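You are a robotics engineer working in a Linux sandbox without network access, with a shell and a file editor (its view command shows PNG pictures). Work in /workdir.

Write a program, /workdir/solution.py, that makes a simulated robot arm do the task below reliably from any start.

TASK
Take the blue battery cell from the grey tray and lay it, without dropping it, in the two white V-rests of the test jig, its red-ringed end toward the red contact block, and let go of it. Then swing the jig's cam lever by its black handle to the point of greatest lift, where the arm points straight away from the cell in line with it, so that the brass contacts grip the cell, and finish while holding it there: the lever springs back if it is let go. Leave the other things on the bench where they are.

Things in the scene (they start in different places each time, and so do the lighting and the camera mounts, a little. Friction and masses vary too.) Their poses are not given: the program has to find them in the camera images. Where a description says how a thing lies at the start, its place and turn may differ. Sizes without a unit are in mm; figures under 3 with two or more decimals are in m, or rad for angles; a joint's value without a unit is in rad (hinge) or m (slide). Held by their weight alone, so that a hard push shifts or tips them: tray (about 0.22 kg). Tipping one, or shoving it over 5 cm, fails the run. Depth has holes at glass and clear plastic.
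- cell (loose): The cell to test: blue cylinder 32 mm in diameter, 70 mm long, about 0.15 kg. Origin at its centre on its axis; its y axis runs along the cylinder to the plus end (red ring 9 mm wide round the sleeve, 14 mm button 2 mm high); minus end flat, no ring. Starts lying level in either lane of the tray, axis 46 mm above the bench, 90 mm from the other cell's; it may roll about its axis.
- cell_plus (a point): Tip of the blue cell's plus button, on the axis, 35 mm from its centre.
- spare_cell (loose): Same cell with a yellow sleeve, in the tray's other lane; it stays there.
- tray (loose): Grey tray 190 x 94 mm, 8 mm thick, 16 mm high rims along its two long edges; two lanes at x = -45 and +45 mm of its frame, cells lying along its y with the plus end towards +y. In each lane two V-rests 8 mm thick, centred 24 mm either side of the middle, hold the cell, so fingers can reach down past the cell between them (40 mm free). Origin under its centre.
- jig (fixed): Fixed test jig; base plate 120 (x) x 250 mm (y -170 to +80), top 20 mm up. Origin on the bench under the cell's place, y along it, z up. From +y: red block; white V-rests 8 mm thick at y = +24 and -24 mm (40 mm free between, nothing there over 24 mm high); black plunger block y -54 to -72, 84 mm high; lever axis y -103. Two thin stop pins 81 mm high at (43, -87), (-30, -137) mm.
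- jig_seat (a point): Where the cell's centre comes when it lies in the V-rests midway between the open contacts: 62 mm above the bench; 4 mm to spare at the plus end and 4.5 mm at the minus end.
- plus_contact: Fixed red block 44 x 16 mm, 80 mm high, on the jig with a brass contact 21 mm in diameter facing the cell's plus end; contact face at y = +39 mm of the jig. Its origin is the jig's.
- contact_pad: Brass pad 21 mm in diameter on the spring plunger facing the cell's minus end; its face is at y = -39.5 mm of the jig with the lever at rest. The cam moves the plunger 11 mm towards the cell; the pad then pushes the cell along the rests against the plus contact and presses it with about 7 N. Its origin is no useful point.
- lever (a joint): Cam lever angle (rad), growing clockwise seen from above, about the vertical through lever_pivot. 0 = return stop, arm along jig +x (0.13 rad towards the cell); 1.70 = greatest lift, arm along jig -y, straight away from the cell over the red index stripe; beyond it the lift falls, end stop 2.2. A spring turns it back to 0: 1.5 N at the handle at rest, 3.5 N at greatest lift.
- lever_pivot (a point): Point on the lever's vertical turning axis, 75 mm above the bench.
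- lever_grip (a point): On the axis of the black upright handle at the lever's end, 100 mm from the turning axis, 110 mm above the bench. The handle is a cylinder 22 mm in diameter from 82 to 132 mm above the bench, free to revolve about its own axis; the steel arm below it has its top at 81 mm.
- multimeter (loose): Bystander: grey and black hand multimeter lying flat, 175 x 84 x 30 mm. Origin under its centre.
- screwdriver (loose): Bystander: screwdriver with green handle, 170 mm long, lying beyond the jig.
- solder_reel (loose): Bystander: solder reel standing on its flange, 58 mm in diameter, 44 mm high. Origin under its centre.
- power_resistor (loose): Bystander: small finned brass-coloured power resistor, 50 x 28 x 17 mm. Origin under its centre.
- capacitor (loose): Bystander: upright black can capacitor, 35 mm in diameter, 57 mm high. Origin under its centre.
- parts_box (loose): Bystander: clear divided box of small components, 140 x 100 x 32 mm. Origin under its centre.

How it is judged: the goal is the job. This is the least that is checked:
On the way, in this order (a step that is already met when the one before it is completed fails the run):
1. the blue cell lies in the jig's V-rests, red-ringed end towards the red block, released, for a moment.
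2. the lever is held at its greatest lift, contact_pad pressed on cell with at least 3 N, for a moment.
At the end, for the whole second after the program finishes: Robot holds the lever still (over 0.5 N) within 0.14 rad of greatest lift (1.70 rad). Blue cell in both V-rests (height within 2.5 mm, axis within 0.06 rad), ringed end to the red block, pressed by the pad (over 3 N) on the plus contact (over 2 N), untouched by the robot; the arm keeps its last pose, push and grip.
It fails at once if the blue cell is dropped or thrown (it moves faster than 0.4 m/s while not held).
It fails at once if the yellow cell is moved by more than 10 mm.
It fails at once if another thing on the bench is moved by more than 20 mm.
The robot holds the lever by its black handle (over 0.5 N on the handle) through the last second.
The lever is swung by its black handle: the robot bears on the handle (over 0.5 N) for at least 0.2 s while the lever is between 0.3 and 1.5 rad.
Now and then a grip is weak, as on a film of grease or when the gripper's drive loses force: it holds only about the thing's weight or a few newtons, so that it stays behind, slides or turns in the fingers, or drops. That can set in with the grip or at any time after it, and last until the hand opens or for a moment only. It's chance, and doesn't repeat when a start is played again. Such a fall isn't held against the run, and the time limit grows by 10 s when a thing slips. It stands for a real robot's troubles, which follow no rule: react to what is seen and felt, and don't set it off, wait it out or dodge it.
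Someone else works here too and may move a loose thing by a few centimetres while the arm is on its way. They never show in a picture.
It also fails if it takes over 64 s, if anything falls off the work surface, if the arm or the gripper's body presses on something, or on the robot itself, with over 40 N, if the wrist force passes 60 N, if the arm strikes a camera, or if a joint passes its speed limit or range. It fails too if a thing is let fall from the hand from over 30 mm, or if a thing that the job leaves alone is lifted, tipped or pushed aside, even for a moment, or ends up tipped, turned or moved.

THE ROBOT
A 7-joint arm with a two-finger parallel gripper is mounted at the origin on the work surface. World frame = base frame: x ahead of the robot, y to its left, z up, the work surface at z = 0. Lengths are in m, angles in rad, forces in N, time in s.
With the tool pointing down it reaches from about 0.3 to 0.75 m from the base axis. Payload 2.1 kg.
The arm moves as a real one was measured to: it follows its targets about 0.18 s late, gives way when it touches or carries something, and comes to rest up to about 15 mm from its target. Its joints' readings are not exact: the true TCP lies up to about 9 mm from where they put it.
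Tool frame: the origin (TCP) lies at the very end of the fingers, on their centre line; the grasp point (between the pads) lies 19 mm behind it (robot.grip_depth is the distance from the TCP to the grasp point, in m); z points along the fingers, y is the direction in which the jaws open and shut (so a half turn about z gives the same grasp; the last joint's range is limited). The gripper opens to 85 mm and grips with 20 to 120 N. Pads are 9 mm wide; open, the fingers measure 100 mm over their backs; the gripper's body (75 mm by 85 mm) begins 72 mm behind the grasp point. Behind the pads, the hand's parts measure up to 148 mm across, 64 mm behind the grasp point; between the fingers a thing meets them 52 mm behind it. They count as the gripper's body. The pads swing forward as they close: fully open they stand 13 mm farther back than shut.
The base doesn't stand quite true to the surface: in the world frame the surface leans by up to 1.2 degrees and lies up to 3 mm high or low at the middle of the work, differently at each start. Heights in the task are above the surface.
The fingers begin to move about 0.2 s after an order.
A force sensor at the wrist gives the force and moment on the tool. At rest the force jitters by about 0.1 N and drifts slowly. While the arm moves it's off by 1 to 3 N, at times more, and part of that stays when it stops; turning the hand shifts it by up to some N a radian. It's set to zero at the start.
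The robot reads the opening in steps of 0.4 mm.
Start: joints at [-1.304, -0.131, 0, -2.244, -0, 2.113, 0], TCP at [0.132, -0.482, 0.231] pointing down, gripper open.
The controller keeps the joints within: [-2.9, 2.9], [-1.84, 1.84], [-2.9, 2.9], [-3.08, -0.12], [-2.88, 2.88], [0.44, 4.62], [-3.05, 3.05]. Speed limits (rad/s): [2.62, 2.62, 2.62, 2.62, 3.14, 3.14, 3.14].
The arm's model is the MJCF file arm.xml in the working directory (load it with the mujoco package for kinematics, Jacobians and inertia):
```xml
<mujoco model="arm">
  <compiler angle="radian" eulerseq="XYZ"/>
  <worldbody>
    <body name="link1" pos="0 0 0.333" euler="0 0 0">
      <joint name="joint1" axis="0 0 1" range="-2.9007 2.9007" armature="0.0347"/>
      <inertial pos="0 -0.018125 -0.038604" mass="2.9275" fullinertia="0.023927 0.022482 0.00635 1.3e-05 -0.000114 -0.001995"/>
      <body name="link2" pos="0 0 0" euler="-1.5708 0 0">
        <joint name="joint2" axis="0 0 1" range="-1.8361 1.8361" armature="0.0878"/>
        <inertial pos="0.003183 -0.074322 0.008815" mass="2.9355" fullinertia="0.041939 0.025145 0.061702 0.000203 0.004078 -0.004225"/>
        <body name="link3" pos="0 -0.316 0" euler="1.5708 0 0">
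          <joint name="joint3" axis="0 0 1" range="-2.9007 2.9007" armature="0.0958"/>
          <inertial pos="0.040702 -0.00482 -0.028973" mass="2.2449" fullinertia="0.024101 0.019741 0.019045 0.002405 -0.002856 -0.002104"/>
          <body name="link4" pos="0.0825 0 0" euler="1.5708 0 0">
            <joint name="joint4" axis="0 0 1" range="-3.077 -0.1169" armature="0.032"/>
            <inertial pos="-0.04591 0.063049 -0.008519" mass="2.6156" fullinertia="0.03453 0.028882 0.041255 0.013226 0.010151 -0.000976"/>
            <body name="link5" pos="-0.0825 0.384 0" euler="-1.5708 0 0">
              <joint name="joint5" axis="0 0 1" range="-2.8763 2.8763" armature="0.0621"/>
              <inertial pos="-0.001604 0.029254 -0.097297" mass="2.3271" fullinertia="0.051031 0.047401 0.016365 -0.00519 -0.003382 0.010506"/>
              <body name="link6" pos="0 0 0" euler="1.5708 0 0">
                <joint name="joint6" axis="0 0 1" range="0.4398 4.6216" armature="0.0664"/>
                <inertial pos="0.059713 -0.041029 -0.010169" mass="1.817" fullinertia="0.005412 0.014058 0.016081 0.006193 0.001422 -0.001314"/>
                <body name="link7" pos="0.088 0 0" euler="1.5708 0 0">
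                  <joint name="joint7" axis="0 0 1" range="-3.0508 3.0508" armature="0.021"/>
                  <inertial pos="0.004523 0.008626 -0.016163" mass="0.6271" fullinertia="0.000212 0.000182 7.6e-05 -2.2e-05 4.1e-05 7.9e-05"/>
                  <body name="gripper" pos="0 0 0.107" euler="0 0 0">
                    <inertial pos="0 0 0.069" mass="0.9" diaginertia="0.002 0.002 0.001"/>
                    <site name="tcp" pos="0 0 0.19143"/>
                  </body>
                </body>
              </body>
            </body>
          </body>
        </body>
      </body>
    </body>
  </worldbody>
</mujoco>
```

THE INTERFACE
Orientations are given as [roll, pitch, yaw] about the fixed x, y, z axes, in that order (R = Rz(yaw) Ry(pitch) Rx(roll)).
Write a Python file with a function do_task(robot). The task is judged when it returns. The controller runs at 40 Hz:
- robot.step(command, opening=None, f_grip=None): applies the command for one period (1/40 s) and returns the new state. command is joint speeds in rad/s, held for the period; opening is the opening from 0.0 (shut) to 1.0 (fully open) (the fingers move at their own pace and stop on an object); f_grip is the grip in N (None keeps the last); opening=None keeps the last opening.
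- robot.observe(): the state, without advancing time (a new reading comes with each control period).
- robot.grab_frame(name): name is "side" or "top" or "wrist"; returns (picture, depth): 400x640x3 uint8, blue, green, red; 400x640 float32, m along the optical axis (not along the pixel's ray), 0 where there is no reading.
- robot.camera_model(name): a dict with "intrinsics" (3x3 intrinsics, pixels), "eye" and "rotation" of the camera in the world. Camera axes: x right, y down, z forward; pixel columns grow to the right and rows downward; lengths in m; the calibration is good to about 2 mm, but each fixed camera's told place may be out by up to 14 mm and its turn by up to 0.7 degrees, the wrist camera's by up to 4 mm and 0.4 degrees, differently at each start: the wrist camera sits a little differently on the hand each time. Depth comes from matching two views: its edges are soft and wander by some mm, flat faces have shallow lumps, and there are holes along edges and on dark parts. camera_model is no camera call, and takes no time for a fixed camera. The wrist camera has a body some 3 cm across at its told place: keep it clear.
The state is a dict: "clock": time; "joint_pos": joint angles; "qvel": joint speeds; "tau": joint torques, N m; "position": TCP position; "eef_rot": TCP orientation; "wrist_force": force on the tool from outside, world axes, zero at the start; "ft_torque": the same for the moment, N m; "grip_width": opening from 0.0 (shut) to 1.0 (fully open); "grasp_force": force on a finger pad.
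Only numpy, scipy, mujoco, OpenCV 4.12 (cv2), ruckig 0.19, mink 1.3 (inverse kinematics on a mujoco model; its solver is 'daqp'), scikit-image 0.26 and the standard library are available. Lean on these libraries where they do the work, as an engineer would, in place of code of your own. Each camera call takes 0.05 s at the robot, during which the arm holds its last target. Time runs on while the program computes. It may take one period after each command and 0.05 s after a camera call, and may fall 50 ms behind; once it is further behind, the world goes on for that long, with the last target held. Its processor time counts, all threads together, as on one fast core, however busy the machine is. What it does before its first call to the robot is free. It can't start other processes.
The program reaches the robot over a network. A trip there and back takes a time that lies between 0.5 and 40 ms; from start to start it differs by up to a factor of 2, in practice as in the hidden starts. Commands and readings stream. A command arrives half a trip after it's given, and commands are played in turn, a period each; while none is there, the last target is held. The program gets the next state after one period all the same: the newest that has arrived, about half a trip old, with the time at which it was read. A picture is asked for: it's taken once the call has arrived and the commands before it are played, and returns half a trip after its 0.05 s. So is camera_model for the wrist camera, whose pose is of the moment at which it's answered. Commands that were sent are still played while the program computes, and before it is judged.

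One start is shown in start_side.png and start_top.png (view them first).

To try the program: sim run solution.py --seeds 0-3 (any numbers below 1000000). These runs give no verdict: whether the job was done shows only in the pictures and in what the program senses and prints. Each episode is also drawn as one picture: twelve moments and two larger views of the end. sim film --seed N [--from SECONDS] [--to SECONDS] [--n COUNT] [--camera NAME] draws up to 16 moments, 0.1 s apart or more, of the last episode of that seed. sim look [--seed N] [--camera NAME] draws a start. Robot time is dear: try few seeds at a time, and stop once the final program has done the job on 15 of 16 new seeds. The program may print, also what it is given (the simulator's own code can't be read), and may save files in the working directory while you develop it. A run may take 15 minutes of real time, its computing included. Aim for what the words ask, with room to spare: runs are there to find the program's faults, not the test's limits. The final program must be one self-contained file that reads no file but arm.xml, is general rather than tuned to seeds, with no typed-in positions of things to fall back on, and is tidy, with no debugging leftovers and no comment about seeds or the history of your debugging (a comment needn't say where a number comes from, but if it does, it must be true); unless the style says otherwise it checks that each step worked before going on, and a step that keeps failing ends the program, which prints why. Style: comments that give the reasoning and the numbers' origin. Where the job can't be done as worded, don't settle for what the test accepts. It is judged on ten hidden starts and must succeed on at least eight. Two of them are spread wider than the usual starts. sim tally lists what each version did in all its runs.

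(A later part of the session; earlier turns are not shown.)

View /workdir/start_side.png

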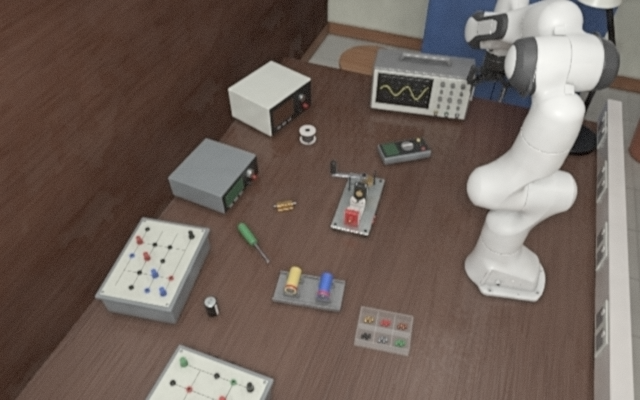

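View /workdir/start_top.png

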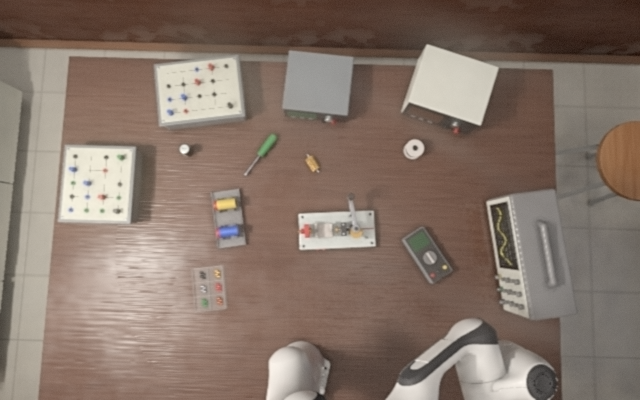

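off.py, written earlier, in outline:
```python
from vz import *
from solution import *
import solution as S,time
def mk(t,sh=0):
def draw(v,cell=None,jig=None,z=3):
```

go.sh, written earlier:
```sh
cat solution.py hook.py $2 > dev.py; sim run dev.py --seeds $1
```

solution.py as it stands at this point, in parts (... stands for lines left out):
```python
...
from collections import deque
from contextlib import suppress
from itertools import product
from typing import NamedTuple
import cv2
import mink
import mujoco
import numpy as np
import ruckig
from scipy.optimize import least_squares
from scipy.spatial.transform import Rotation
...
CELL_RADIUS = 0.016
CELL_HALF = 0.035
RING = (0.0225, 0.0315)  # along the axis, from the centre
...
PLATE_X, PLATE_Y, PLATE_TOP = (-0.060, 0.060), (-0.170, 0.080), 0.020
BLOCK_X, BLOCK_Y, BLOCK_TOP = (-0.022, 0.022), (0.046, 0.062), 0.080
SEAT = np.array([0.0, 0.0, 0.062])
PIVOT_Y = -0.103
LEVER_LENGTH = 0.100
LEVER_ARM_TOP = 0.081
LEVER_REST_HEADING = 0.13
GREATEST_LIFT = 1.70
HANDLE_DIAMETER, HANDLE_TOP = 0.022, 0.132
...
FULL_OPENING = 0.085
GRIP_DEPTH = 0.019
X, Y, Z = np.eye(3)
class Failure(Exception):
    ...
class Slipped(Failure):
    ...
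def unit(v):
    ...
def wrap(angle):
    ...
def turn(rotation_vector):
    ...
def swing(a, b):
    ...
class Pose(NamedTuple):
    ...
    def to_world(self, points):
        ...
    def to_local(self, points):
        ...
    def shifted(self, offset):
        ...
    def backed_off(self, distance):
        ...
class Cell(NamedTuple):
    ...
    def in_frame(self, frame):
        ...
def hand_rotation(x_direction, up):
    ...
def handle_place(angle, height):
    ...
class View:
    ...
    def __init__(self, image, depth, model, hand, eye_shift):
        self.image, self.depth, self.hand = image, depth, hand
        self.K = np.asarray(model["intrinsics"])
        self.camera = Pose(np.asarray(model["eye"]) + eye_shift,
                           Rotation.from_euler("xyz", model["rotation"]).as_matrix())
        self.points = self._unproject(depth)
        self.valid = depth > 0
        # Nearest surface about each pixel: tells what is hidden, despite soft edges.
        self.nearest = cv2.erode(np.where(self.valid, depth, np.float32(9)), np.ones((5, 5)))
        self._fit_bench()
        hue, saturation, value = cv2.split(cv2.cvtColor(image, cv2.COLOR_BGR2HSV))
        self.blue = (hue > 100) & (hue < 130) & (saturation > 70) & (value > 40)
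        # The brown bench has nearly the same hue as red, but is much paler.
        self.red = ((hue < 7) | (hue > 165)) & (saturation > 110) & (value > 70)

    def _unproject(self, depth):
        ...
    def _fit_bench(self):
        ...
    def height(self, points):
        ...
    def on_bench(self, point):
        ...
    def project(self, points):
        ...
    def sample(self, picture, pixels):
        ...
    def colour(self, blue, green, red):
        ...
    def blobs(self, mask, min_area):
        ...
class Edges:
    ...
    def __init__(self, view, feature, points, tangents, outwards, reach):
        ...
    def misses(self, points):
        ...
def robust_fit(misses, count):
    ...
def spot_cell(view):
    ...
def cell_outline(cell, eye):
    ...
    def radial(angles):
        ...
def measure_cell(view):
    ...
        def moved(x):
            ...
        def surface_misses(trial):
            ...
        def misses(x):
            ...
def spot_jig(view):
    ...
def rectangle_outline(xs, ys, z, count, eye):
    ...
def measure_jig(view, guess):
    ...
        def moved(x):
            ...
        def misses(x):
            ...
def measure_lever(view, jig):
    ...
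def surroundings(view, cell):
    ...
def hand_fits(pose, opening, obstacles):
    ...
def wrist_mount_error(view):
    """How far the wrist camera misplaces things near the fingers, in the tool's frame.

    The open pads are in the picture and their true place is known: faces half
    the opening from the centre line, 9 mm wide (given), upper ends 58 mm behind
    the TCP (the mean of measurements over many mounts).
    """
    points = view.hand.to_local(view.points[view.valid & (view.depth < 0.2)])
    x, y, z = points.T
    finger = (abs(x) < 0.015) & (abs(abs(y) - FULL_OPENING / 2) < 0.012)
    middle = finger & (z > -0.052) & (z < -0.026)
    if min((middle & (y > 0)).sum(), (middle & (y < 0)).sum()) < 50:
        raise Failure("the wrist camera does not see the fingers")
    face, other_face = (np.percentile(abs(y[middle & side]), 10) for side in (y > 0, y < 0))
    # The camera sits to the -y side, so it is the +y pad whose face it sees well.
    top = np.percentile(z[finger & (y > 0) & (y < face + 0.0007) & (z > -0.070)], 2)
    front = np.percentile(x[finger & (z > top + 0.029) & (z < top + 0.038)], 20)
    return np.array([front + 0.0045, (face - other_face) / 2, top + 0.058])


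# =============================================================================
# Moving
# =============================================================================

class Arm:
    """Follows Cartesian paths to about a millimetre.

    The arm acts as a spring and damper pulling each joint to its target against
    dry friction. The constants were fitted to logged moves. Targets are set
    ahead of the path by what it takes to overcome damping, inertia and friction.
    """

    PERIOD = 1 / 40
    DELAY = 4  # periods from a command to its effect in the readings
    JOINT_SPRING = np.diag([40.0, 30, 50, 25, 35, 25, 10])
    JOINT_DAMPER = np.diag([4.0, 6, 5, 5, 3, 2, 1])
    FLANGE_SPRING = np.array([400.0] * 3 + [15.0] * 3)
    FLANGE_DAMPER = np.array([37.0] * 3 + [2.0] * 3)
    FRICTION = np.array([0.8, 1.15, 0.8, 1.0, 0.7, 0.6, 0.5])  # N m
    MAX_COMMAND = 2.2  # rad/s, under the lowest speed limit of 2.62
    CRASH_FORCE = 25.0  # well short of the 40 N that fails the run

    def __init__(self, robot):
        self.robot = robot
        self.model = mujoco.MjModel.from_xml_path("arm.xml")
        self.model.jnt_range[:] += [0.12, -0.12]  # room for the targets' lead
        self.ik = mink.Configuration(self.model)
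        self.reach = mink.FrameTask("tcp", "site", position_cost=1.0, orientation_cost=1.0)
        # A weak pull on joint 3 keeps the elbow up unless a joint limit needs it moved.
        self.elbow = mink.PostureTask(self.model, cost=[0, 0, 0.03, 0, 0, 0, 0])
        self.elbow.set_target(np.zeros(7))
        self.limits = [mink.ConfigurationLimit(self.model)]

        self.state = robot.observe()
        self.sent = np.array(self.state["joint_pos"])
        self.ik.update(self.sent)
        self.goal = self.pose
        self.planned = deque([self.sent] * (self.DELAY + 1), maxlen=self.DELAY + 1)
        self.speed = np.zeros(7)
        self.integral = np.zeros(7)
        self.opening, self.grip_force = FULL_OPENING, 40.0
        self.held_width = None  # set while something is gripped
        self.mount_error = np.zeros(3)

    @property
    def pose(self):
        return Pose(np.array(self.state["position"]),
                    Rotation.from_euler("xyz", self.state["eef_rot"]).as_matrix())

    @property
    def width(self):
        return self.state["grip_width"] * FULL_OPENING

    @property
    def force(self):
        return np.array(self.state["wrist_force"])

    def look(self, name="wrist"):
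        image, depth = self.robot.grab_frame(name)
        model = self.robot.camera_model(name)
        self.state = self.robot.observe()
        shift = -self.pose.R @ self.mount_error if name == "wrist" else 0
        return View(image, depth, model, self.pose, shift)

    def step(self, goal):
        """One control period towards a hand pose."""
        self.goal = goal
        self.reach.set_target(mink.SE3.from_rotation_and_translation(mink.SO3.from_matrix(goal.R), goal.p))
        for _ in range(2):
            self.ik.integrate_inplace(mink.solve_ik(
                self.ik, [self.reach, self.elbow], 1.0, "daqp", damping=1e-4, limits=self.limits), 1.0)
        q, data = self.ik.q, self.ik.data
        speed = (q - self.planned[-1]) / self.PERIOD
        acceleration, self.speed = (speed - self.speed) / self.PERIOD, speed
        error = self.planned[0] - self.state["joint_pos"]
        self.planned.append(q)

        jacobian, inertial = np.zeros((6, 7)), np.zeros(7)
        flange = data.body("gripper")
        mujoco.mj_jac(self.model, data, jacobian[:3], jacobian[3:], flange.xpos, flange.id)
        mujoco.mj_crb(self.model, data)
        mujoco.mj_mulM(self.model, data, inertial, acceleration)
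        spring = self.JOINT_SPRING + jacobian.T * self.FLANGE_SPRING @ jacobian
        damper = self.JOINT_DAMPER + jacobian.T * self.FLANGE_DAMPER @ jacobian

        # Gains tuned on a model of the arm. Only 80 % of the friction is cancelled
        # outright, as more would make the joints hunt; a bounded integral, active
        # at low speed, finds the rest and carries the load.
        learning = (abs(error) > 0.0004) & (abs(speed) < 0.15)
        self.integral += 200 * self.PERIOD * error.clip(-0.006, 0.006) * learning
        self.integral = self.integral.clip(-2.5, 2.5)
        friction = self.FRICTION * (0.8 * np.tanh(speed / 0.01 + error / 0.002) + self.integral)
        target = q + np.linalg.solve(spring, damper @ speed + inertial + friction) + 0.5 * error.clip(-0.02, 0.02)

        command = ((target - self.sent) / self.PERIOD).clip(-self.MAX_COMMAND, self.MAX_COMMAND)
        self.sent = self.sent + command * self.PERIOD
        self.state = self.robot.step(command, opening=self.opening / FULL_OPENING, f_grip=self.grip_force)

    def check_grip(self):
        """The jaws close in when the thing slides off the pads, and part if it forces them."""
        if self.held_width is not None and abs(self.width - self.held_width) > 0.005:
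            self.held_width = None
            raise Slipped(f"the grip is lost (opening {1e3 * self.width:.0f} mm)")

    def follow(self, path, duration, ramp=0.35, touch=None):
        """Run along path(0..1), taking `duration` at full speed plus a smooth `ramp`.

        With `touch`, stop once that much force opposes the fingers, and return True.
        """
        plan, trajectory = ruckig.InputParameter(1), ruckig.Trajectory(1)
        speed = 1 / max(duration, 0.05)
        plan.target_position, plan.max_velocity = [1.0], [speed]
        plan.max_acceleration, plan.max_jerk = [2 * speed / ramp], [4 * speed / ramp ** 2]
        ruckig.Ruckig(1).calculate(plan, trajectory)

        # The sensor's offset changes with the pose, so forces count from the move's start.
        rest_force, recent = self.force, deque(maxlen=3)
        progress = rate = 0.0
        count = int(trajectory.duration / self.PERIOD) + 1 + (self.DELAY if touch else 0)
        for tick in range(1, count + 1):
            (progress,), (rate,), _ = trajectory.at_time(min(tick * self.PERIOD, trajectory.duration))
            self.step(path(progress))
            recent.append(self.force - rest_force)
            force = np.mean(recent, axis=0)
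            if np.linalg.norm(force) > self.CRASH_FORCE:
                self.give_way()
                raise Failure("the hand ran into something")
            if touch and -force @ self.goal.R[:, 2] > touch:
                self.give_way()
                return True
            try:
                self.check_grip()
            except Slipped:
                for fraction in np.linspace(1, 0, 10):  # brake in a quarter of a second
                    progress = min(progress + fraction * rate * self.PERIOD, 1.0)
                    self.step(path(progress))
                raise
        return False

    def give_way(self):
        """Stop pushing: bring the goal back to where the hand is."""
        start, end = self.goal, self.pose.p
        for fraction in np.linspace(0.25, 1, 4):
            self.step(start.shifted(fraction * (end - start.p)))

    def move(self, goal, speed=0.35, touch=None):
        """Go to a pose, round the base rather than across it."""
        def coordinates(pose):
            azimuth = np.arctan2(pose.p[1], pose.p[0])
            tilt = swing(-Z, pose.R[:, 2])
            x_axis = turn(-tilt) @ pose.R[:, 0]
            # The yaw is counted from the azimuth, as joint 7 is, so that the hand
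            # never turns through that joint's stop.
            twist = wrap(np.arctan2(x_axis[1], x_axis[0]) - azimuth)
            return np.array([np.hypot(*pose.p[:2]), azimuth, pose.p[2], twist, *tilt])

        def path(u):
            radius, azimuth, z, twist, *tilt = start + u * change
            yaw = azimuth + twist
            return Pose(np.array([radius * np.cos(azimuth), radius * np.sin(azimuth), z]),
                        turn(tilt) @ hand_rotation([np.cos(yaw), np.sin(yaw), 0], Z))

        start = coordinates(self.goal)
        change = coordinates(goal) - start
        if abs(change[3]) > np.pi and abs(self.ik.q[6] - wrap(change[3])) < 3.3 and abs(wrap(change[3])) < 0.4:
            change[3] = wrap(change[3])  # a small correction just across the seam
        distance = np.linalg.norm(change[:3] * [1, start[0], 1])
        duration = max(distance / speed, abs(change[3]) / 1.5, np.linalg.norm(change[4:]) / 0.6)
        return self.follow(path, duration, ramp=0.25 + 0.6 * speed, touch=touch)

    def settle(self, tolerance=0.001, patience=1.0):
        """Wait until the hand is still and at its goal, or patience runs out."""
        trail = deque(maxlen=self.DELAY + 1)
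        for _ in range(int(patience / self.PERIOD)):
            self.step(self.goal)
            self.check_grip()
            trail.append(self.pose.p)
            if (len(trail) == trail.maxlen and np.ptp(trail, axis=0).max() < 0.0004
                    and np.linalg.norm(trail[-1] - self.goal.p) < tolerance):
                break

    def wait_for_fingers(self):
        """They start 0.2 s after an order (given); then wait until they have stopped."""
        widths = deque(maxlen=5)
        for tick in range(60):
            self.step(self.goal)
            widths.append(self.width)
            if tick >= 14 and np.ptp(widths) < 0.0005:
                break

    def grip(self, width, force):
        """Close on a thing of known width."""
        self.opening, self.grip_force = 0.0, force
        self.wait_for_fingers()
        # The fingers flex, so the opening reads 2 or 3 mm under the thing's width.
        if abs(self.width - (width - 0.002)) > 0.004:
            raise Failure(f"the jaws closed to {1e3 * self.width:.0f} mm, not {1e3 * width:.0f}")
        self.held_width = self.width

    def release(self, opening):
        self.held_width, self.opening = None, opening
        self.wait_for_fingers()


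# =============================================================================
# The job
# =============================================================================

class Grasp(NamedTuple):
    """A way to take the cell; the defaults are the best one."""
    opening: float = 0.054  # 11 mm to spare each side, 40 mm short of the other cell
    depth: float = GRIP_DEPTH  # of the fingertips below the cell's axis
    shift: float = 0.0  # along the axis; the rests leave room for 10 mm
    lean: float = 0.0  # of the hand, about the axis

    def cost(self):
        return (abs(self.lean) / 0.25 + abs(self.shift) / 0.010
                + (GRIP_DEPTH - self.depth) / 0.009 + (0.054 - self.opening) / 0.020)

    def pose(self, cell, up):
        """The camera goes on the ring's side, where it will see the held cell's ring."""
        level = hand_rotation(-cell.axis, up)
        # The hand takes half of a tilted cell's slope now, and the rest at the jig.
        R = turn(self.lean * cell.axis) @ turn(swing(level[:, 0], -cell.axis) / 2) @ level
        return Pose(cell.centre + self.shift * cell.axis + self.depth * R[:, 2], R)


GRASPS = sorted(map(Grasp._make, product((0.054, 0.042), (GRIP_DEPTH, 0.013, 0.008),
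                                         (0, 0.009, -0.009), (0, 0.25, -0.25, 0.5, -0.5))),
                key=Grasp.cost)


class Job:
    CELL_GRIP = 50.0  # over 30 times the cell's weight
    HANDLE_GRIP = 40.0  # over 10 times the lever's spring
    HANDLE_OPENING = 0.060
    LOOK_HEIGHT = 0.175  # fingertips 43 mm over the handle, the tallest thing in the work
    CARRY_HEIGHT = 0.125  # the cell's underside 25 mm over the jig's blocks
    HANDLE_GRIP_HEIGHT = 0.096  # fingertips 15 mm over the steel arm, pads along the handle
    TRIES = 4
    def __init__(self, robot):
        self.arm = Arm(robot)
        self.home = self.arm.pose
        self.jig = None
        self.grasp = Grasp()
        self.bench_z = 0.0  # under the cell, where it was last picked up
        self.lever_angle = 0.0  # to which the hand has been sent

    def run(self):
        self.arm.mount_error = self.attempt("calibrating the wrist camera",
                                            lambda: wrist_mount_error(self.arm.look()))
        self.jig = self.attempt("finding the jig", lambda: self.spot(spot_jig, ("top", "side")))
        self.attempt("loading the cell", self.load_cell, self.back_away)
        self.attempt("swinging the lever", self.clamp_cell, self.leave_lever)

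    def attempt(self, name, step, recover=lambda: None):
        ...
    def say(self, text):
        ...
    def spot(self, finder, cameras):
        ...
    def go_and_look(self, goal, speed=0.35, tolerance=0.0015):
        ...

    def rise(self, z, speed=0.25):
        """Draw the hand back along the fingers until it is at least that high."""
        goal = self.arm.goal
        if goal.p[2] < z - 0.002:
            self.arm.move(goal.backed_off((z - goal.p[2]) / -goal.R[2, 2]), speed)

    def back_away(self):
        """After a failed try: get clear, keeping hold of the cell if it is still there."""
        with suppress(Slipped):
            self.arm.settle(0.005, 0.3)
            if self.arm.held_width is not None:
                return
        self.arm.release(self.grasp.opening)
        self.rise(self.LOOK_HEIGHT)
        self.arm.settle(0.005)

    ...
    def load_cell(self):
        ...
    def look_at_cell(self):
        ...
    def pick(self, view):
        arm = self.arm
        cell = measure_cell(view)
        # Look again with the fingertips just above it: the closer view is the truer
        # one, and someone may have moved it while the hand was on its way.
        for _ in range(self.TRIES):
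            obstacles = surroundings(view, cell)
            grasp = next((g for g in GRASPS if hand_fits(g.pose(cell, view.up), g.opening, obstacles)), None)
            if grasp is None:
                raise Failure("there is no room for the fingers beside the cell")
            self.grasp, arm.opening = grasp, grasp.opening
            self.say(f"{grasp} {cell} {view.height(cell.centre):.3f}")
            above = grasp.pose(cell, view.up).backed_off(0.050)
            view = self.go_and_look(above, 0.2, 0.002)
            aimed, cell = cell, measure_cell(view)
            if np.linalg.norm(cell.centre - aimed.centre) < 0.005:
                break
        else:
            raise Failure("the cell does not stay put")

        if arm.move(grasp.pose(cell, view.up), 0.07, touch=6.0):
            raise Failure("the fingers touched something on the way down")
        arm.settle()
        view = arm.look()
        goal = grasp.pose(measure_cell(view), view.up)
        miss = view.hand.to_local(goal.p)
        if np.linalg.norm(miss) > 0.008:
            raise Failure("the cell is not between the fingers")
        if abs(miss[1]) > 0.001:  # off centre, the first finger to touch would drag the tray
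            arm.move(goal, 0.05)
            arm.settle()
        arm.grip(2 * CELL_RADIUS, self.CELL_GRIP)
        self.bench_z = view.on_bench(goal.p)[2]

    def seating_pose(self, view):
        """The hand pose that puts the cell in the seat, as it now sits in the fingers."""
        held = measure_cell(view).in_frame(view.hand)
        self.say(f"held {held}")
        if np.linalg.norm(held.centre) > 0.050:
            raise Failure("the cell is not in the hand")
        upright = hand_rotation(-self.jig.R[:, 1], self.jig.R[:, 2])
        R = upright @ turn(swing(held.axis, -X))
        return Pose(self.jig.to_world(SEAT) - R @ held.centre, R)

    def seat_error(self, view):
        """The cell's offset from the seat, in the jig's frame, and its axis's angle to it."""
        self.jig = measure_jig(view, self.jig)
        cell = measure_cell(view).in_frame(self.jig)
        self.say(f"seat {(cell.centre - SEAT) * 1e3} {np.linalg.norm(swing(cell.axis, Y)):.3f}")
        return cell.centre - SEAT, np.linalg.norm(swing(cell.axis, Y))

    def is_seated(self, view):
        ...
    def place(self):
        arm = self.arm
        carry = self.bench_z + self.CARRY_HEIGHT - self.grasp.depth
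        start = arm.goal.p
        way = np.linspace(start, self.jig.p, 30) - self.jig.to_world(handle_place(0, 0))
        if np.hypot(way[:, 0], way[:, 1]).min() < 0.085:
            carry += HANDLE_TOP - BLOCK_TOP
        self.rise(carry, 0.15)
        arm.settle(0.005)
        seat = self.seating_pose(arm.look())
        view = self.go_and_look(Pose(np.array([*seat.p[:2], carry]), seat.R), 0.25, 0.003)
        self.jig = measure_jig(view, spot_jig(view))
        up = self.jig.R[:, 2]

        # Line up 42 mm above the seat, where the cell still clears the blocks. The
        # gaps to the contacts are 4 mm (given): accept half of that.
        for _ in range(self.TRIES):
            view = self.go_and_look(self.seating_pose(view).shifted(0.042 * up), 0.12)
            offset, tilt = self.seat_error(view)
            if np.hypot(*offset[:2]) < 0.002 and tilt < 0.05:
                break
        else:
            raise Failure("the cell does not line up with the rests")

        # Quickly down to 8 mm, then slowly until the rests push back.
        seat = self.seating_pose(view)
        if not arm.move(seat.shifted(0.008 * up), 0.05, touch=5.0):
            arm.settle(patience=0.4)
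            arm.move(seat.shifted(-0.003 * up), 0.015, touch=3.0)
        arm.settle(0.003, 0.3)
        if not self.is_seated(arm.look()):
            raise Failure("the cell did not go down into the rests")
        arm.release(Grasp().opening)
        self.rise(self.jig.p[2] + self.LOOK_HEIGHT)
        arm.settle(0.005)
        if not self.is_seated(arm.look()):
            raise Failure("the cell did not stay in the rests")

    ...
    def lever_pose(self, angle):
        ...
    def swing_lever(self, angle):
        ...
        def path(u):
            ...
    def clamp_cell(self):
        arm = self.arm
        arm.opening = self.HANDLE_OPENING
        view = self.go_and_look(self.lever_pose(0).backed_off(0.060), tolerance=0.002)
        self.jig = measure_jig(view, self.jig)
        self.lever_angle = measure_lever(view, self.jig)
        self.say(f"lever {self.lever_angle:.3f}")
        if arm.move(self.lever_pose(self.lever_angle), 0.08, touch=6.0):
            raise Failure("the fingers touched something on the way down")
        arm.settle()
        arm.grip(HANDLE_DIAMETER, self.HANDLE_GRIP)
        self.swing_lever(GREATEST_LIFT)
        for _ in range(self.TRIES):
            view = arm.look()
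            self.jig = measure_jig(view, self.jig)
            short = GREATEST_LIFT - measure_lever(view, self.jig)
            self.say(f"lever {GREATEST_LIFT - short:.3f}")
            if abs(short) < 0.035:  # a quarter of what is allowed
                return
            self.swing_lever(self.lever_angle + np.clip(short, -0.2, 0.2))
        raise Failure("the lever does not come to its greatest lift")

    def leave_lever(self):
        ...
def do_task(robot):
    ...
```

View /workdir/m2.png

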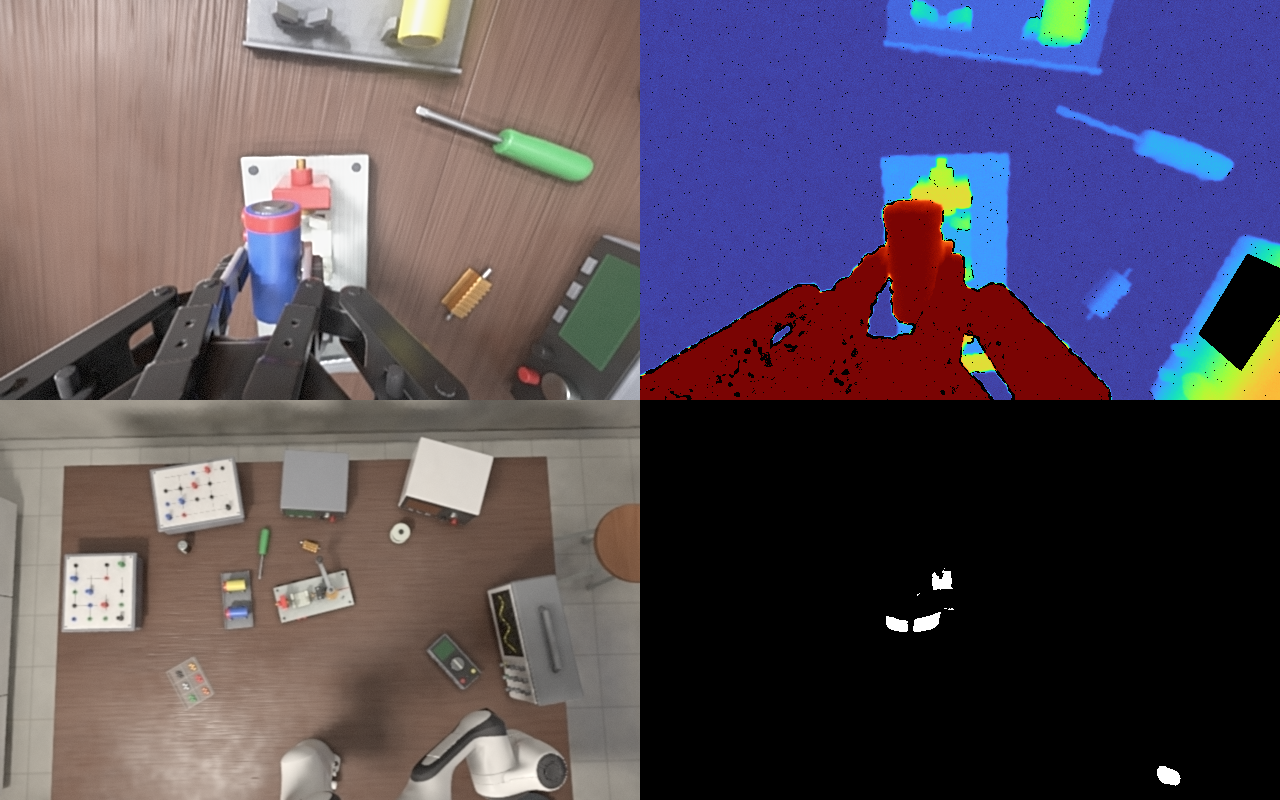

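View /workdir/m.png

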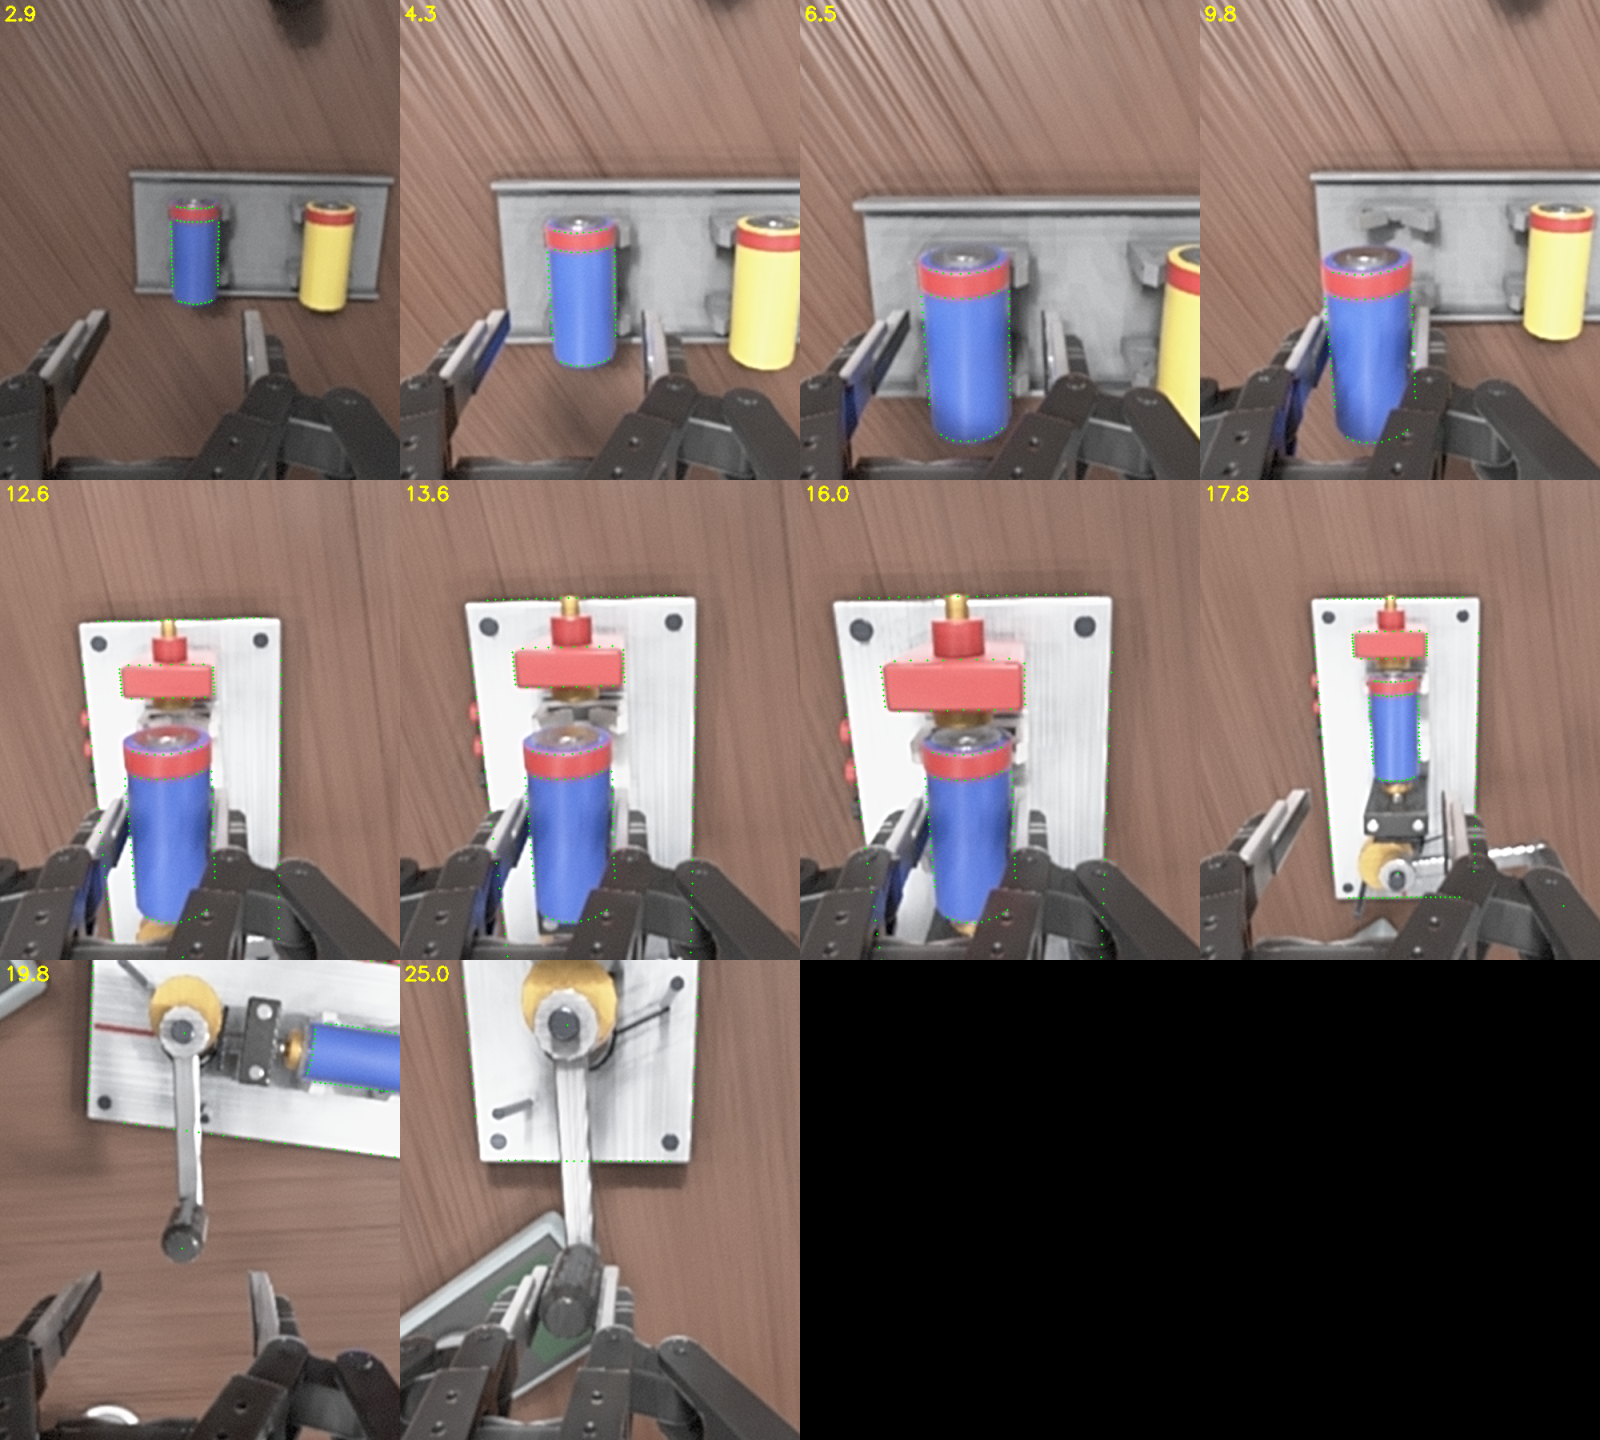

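```bash
cd /workdir; python - <<'E'
s=open('solution.py').read()
def rep(a,b):
    global s
    assert s.count(a)==1,(s.count(a),a); s=s.replace(a,b)
rep('''        # The brown bench has nearly the same hue as red, but is much paler.
        self.red = ((hue < 7) | (hue > 165)) & (saturation > 110) & (value > 70)
''','''        # Loose, as glare pales the red; the brown bench that gets in is told by its height.
        self.red = ((hue < 8) | (hue > 160)) & (saturation > 50) & (value > 70)
''')
rep('''    @property
    def force(self):''','''    @property
    def grip_is_weak(self):
        return self.state["grasp_force"] < 0.4 * self.grip_force

    @property
    def force(self):''')
rep('''ramp=0.35, touch=None):''','''ramp=0.35, touch=None, firm=False):''')
rep('''        With `touch`, stop once that much force opposes the fingers, and return True.
''','''        With `touch`, stop once that much force opposes the fingers, and return True.
        With `firm`, a weak grip stops the move just as a lost one does.
''')
rep('''        progress = rate = 0.0
''','')
rep('''                self.check_grip()
            except Slipped:''','''                self.check_grip(firm)
            except Slipped:''')
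rep('''    def check_grip(self):''','''    def check_grip(self, firm=False):''')
rep(''' mm)")

    def follow''',''' mm)")
        if firm and self.grip_is_weak:
            raise Slipped(f"the grip is weak ({self.state['grasp_force']:.0f} N)")

    def follow''')
rep("def move(self, goal, speed=0.35, touch=None):","def move(self, goal, speed=0.35, touch=None, firm=False):")
rep("touch=touch)","touch=touch, firm=firm)")
rep("def settle(self, tolerance=0.001, patience=1.0):","def settle(self, tolerance=0.0012, patience=0.8):")
rep('''        self.attempt("loading the cell"''','''        self.attempt("measuring the jig", self.survey_jig)
        self.attempt("loading the cell"''')
rep('''    def back_away(self):''','''    def survey_jig(self):
        """Look at the jig while the hand is empty and hides none of it."""
        self.arm.opening = Grasp().opening
        view = self.go_and_look(Pose(np.array([*self.jig.p[:2], self.LOOK_HEIGHT + 0.020]),
                                     hand_rotation(-self.jig.R[:, 1], Z)), 0.5, 0.005)
        self.jig = measure_jig(view, spot_jig(view))

    def back_away(self):''')
rep('''        if abs(miss[1]) > 0.001:  # off centre, the first finger to touch would drag the tray
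            arm.move(goal, 0.05)
            arm.settle()
        arm.grip(2 * CELL_RADIUS, self.CELL_GRIP)
        self.bench_z = view.on_bench(goal.p)[2]
''','''        if abs(miss[1]) > 0.0012:  # off centre, the first finger to touch would drag the tray
            arm.move(goal, 0.05)
            arm.settle()
        arm.grip(2 * CELL_RADIUS, self.CELL_GRIP)
        self.lift(grasp)

    def lift(self, grasp):
        """Raise the cell; if the grip is not sound, put it back while that is still possible."""
        arm, start = self.arm, self.arm.goal
        z = max(self.carry_z() - grasp.depth, start.p[2] + 0.030)
        try:
            arm.move(start.backed_off((z - start.p[2]) / -start.R[2, 2]), 0.15, firm=True)
            arm.settle(0.005)
            view = arm.look()
            self.held = self.measure_held(view)
            if self.held.centre[2] + grasp.depth > 0.005:
                raise Slipped("the cell is sliding in the fingers")
            arm.check_grip(firm=True)
        except Slipped:
            if arm.held_width is not None:
                with suppress(Slipped):
                    arm.move(start, 0.08, touch=4.0)
                arm.release(grasp.opening)
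            raise

    def carry_z(self):
        """Height for the cell's axis that clears all on the way from here to the seat."""
        way = np.linspace(self.arm.goal.p, self.jig.p, 30) - self.jig.to_world(handle_place(0, 0))
        past_handle = np.hypot(way[:, 0], way[:, 1]).min() < 0.085
        return self.jig.to_world(SEAT)[2] + self.HOVER + past_handle * (HANDLE_TOP - BLOCK_TOP)
''')
a=s.index("    def seating_pose");b=s.index("    def seat_error")
s=s[:a]+'''    def measure_held(self, view):
        """How the cell sits in the fingers, in the tool's frame."""
        cell = measure_cell(view).in_frame(view.hand)
        self.say(f"held {cell}")
        if np.linalg.norm(cell.centre) > 0.050:
            raise Failure("the cell is not in the hand")
        return Cell(cell.centre, unit(cell.axis * [1, 0, 1]))  # flat pads hold it square

    def seating_pose(self, height):
        """The hand pose that puts the held cell that far above the seat."""
        up = self.jig.R[:, 2]
        R = hand_rotation(-self.jig.R[:, 1], up) @ turn(swing(self.held.axis, -X))
        return Pose(self.jig.to_world(SEAT) + height * up - R @ self.held.centre, R)

'''+s[b:]
a=s.index("        carry = self.bench_z");b=s.index("        arm.settle(0.003, 0.3)")
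s=s[:a]+'''        height = self.carry_z() - self.jig.to_world(SEAT)[2]
        self.rise(self.seating_pose(height).p[2] - 0.005, 0.15)
        if height > self.HOVER + 0.001:
            arm.move(self.seating_pose(height), 0.25)

        # Line up above the seat. The gaps to the contacts are 4 mm (given): accept half.
        for _ in range(self.TRIES):
            view = self.go_and_look(self.seating_pose(self.HOVER), 0.25)
            self.held = self.measure_held(view)
            offset, tilt = self.seat_error(view)
            if np.hypot(*offset[:2]) < 0.002 and tilt < 0.05:
                break
        else:
            raise Failure("the cell does not line up with the rests")

        # Quickly down to 7 mm, then slowly until the rests push back.
        if not arm.move(self.seating_pose(0.007), 0.06, touch=5.0):
            arm.settle(patience=0.3)
            arm.move(self.seating_pose(-0.003), 0.015, touch=3.0)
'''+s[b:]
rep("    CARRY_HEIGHT = 0.125  # the cell's underside 25 mm over the jig's blocks\n","    HOVER = 0.055  # above the seat: the cell's underside is then 17 mm over the jig's blocks\n")
rep("        self.bench_z = 0.0  # under the cell, where it was last picked up\n","        self.held = None  # the cell in the tool's frame, as last seen\n")
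rep('''            if abs(short) < 0.035:  # a quarter of what is allowed
                return
''','''            # A weak grip may let the spring part the jaws later: better to take a new one.
            arm.settle(0.005, 0.3)
            arm.check_grip(firm=True)
            if abs(short) < 0.025:  # well inside the 0.14 allowed
                return
''')
rep('''        arm.grip(HANDLE_DIAMETER, self.HANDLE_GRIP)
''','''        arm.grip(HANDLE_DIAMETER, self.HANDLE_GRIP)
        arm.check_grip(firm=True)
''')
rep('''        self.lift(grasp)
''','''        self.held = Cell(-grasp.depth * Z + grasp.shift * X, -X)
        self.lift(grasp)
''')
open('solution.py','w').write(s)
E
cat > reg.py <<'E'
from off import *
import glob
for f in sorted(glob.glob('d/r*.pkl')):
    F,L,me=pickle.load(open(f,'rb'));o=[]
    for t in F[1:]:
        v=mk(t,me if t[4]=='wrist' else 0)
        try: j=spot_jig(v);k=measure_jig(v,j);o.append(f"{t[4][0]}{np.linalg.norm(j.p-k.p)*1e3:.0f}/{abs(yaw(j)-yaw(k)):.2f}")
        except Failure as e:o.append(t[4][0]+'-')
    print(f,*o)
E
python reg.py
cat > f1.py <<'E'
_T={}
def FAULT(s,o,f):
    st=s.r.observe();job=_J[0]
    if 'f' not in _T:
        _T['f']=FR[int(s.r.camera_model('top')['eye'][0]*1e7)%len(FR)]
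    if job.arm.held_width and job.arm.held_width>.025 and 't' not in _T:
        d=np.linalg.norm((st['position']-job.jig.p)[:2]);_T.setdefault('d',d)
        if d<_T['d']*_T['f']: _T['t']=st['clock'];print('DROP at',st['clock'],_T['f'])
    if 't' in _T and st['clock']<_T['t']+.2: return .42,f
    return o,f
FR=[.97,.9,.8,.7,.55,.4]
_J=[None];_ji=Job.__init__
def _nj(s,r): _ji(s,r);_J[0]=s
Job.__init__=_nj
E
bash go.sh 1,7,8 f1.py
```

```text
d/r10627.pkl t1/0.00 t2/0.00 w- w- w- w- w3/0.04 w2/0.01 w2/0.02 w3/0.02 w1/0.01 w3/0.02 w-
d/r22104.pkl t1/0.02 t2/0.02 w- w- w- w- w3/0.01 w3/0.02 w4/0.05 w3/0.01 w1/0.01 w-
d/r34531.pkl t2/0.01 t1/0.02 w- w- w- w- w3/0.01 w3/0.01 w- w3/0.02 w1/0.01 w-
d/r37646.pkl t4/0.02 t2/0.01 w- w- w- w- w4/0.05 w3/0.05 w3/0.04 w3/0.02 w1/0.02 w-
d/r62783.pkl t2/0.02 t3/0.01 w- w- w- w- w2/0.01 w2/0.01 w4/0.05 w3/0.01 w1/0.01 w-
d/r78026.pkl t0/0.05 t3/0.02 w- w- w- t3/0.01 s- w- w- w- w- w3/0.04 w3/0.04 w2/0.04 w3/0.02 w1/0.01 w-
d/r79528.pkl t3/0.02 t4/0.01 w- w- w- w- w- w- w- w- w- w- w-
seed 1: ran (35.18 s, 0.66 s of it while the program computed)
  peaks (forces smoothed over 0.04 s; joint_speed as a share of its limit): {'wrist_N': 6.25, 'joint_speed': 0.51}
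  printed:
      4.0 s  Grasp(opening=0.054, depth=0.019, shift=0, lean=0) Cell(centre=array([0.497, 0.232, 0.049]), axis=array([-0.065,  0.998, -0.   ])) 0.046
      8.7 s  held Cell(centre=array([-0.001,  0.   , -0.019]), axis=array([-1.   ,  0.019,  0.008]))
    DROP at 9.15 0.8
      9.7 s  loading the cell: the grip is lost (opening 36 mm)
     14.5 s  Grasp(opening=0.054, depth=0.013, shift=0, lean=0) Cell(centre=array([0.446, 0.162, 0.019]), axis=array([ 0.16 , -0.987,  0.009])) 0.016
     19.1 s  held Cell(centre=array([ 0.001, -0.001, -0.012]), axis=array([-1.   ,  0.024,  0.012]))
     21.6 s  held Cell(centre=array([ 0.001,  0.   , -0.012]), axis=array([-1.   ,  0.022,  0.007]))
     21.6 s  seat [-0.189 -1.332 55.029] 0.028
     24.1 s  seat [ 0.331 -1.261 -0.07 ] 0.021
     25.9 s  seat [-0.621 -0.397 -0.22 ] 0.003
     27.9 s  lever 0.001
     32.9 s  lever 1.669
     33.7 s  lever 1.703
    key 79528 mount [1.963 3.207 0.241]
seed 7: ran (32.74 s, 0.45 s of it while the program computed)
  peaks (forces smoothed over 0.04 s; joint_speed as a share of its limit): {'wrist_N': 6.0, 'joint_speed': 0.5}
  printed:
      4.0 s  Grasp(opening=0.054, depth=0.019, shift=0, lean=0) Cell(centre=array([0.565, 0.349, 0.057]), axis=array([-0.574,  0.819, -0.01 ])) 0.046
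      8.4 s  held Cell(centre=array([-0.001, -0.   , -0.02 ]), axis=array([-1.   ,  0.011,  0.005]))
    DROP at 8.9917 0.8
      9.5 s  loading the cell: the grip is lost (opening 35 mm)
     12.9 s  Grasp(opening=0.054, depth=0.013, shift=0, lean=0) Cell(centre=array([0.535, 0.186, 0.024]), axis=array([-0.301,  0.954, -0.012])) 0.016
     17.3 s  held Cell(centre=array([-0.001, -0.   , -0.012]), axis=array([-1.   ,  0.013,  0.008]))
     18.9 s  held Cell(centre=array([-0.001, -0.   , -0.012]), axis=array([-1.   ,  0.011,  0.005]))
     18.9 s  seat [ 0.692 -0.853 53.647] 0.017
     21.3 s  seat [ 0.86  -1.408  0.395] 0.005
     23.2 s  seat [-0.056 -0.842 -0.447] 0.005
     25.2 s  lever -0.007
     30.5 s  lever 1.658
     31.3 s  lever 1.725
    key 40460 mount [ 0.689  1.61  -0.132]
seed 8: ran (41.17 s, 0.55 s of it while the program computed)
  peaks (forces smoothed over 0.04 s; joint_speed as a share of its limit): {'wrist_N': 15.02, 'joint_speed': 0.5}
  printed:
      4.1 s  Grasp(opening=0.054, depth=0.019, shift=0, lean=0) Cell(centre=array([0.601, 0.342, 0.05 ]), axis=array([0.217, 0.976, 0.01 ])) 0.045
      8.6 s  held Cell(centre=array([-0.001,  0.   , -0.02 ]), axis=array([-1.   ,  0.021,  0.005]))
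    DROP at 9.1 0.9
      9.7 s  loading the cell: the grip is lost (opening 36 mm)
     12.9 s  Grasp(opening=0.054, depth=0.013, shift=0, lean=0) Cell(centre=array([0.599, 0.209, 0.02 ]), axis=array([ 0.113,  0.993, -0.018])) 0.015
     18.2 s  loading the cell: the grip is weak (14 N)
     21.2 s  Grasp(opening=0.054, depth=0.013, shift=0, lean=0) Cell(centre=array([0.598, 0.209, 0.02 ]), axis=array([0.111, 0.994, 0.003])) 0.015
     26.2 s  held Cell(centre=array([ 0.001,  0.   , -0.012]), axis=array([-1.   ,  0.015, -0.003]))
     28.1 s  held Cell(centre=array([ 0.001, -0.   , -0.012]), axis=array([-1.   ,  0.023, -0.002]))
     28.1 s  seat [ 0.482 -1.014 54.37 ] 0.025
     30.8 s  seat [ 0.814 -1.409 -0.361] 0.016
     32.7 s  seat [-0.202 -0.409 -0.654] 0.006
     34.7 s  lever -0.009
     39.6 s  lever 1.682
    key 95137 mount [1.263 1.506 0.456]
seed 1 drawn, picture: /workdir/pics/film_12_1.png
seed 7 drawn, picture: /workdir/pics/film_12_7.png
seed 8 drawn, picture: /workdir/pics/film_12_8.png
3 run
```

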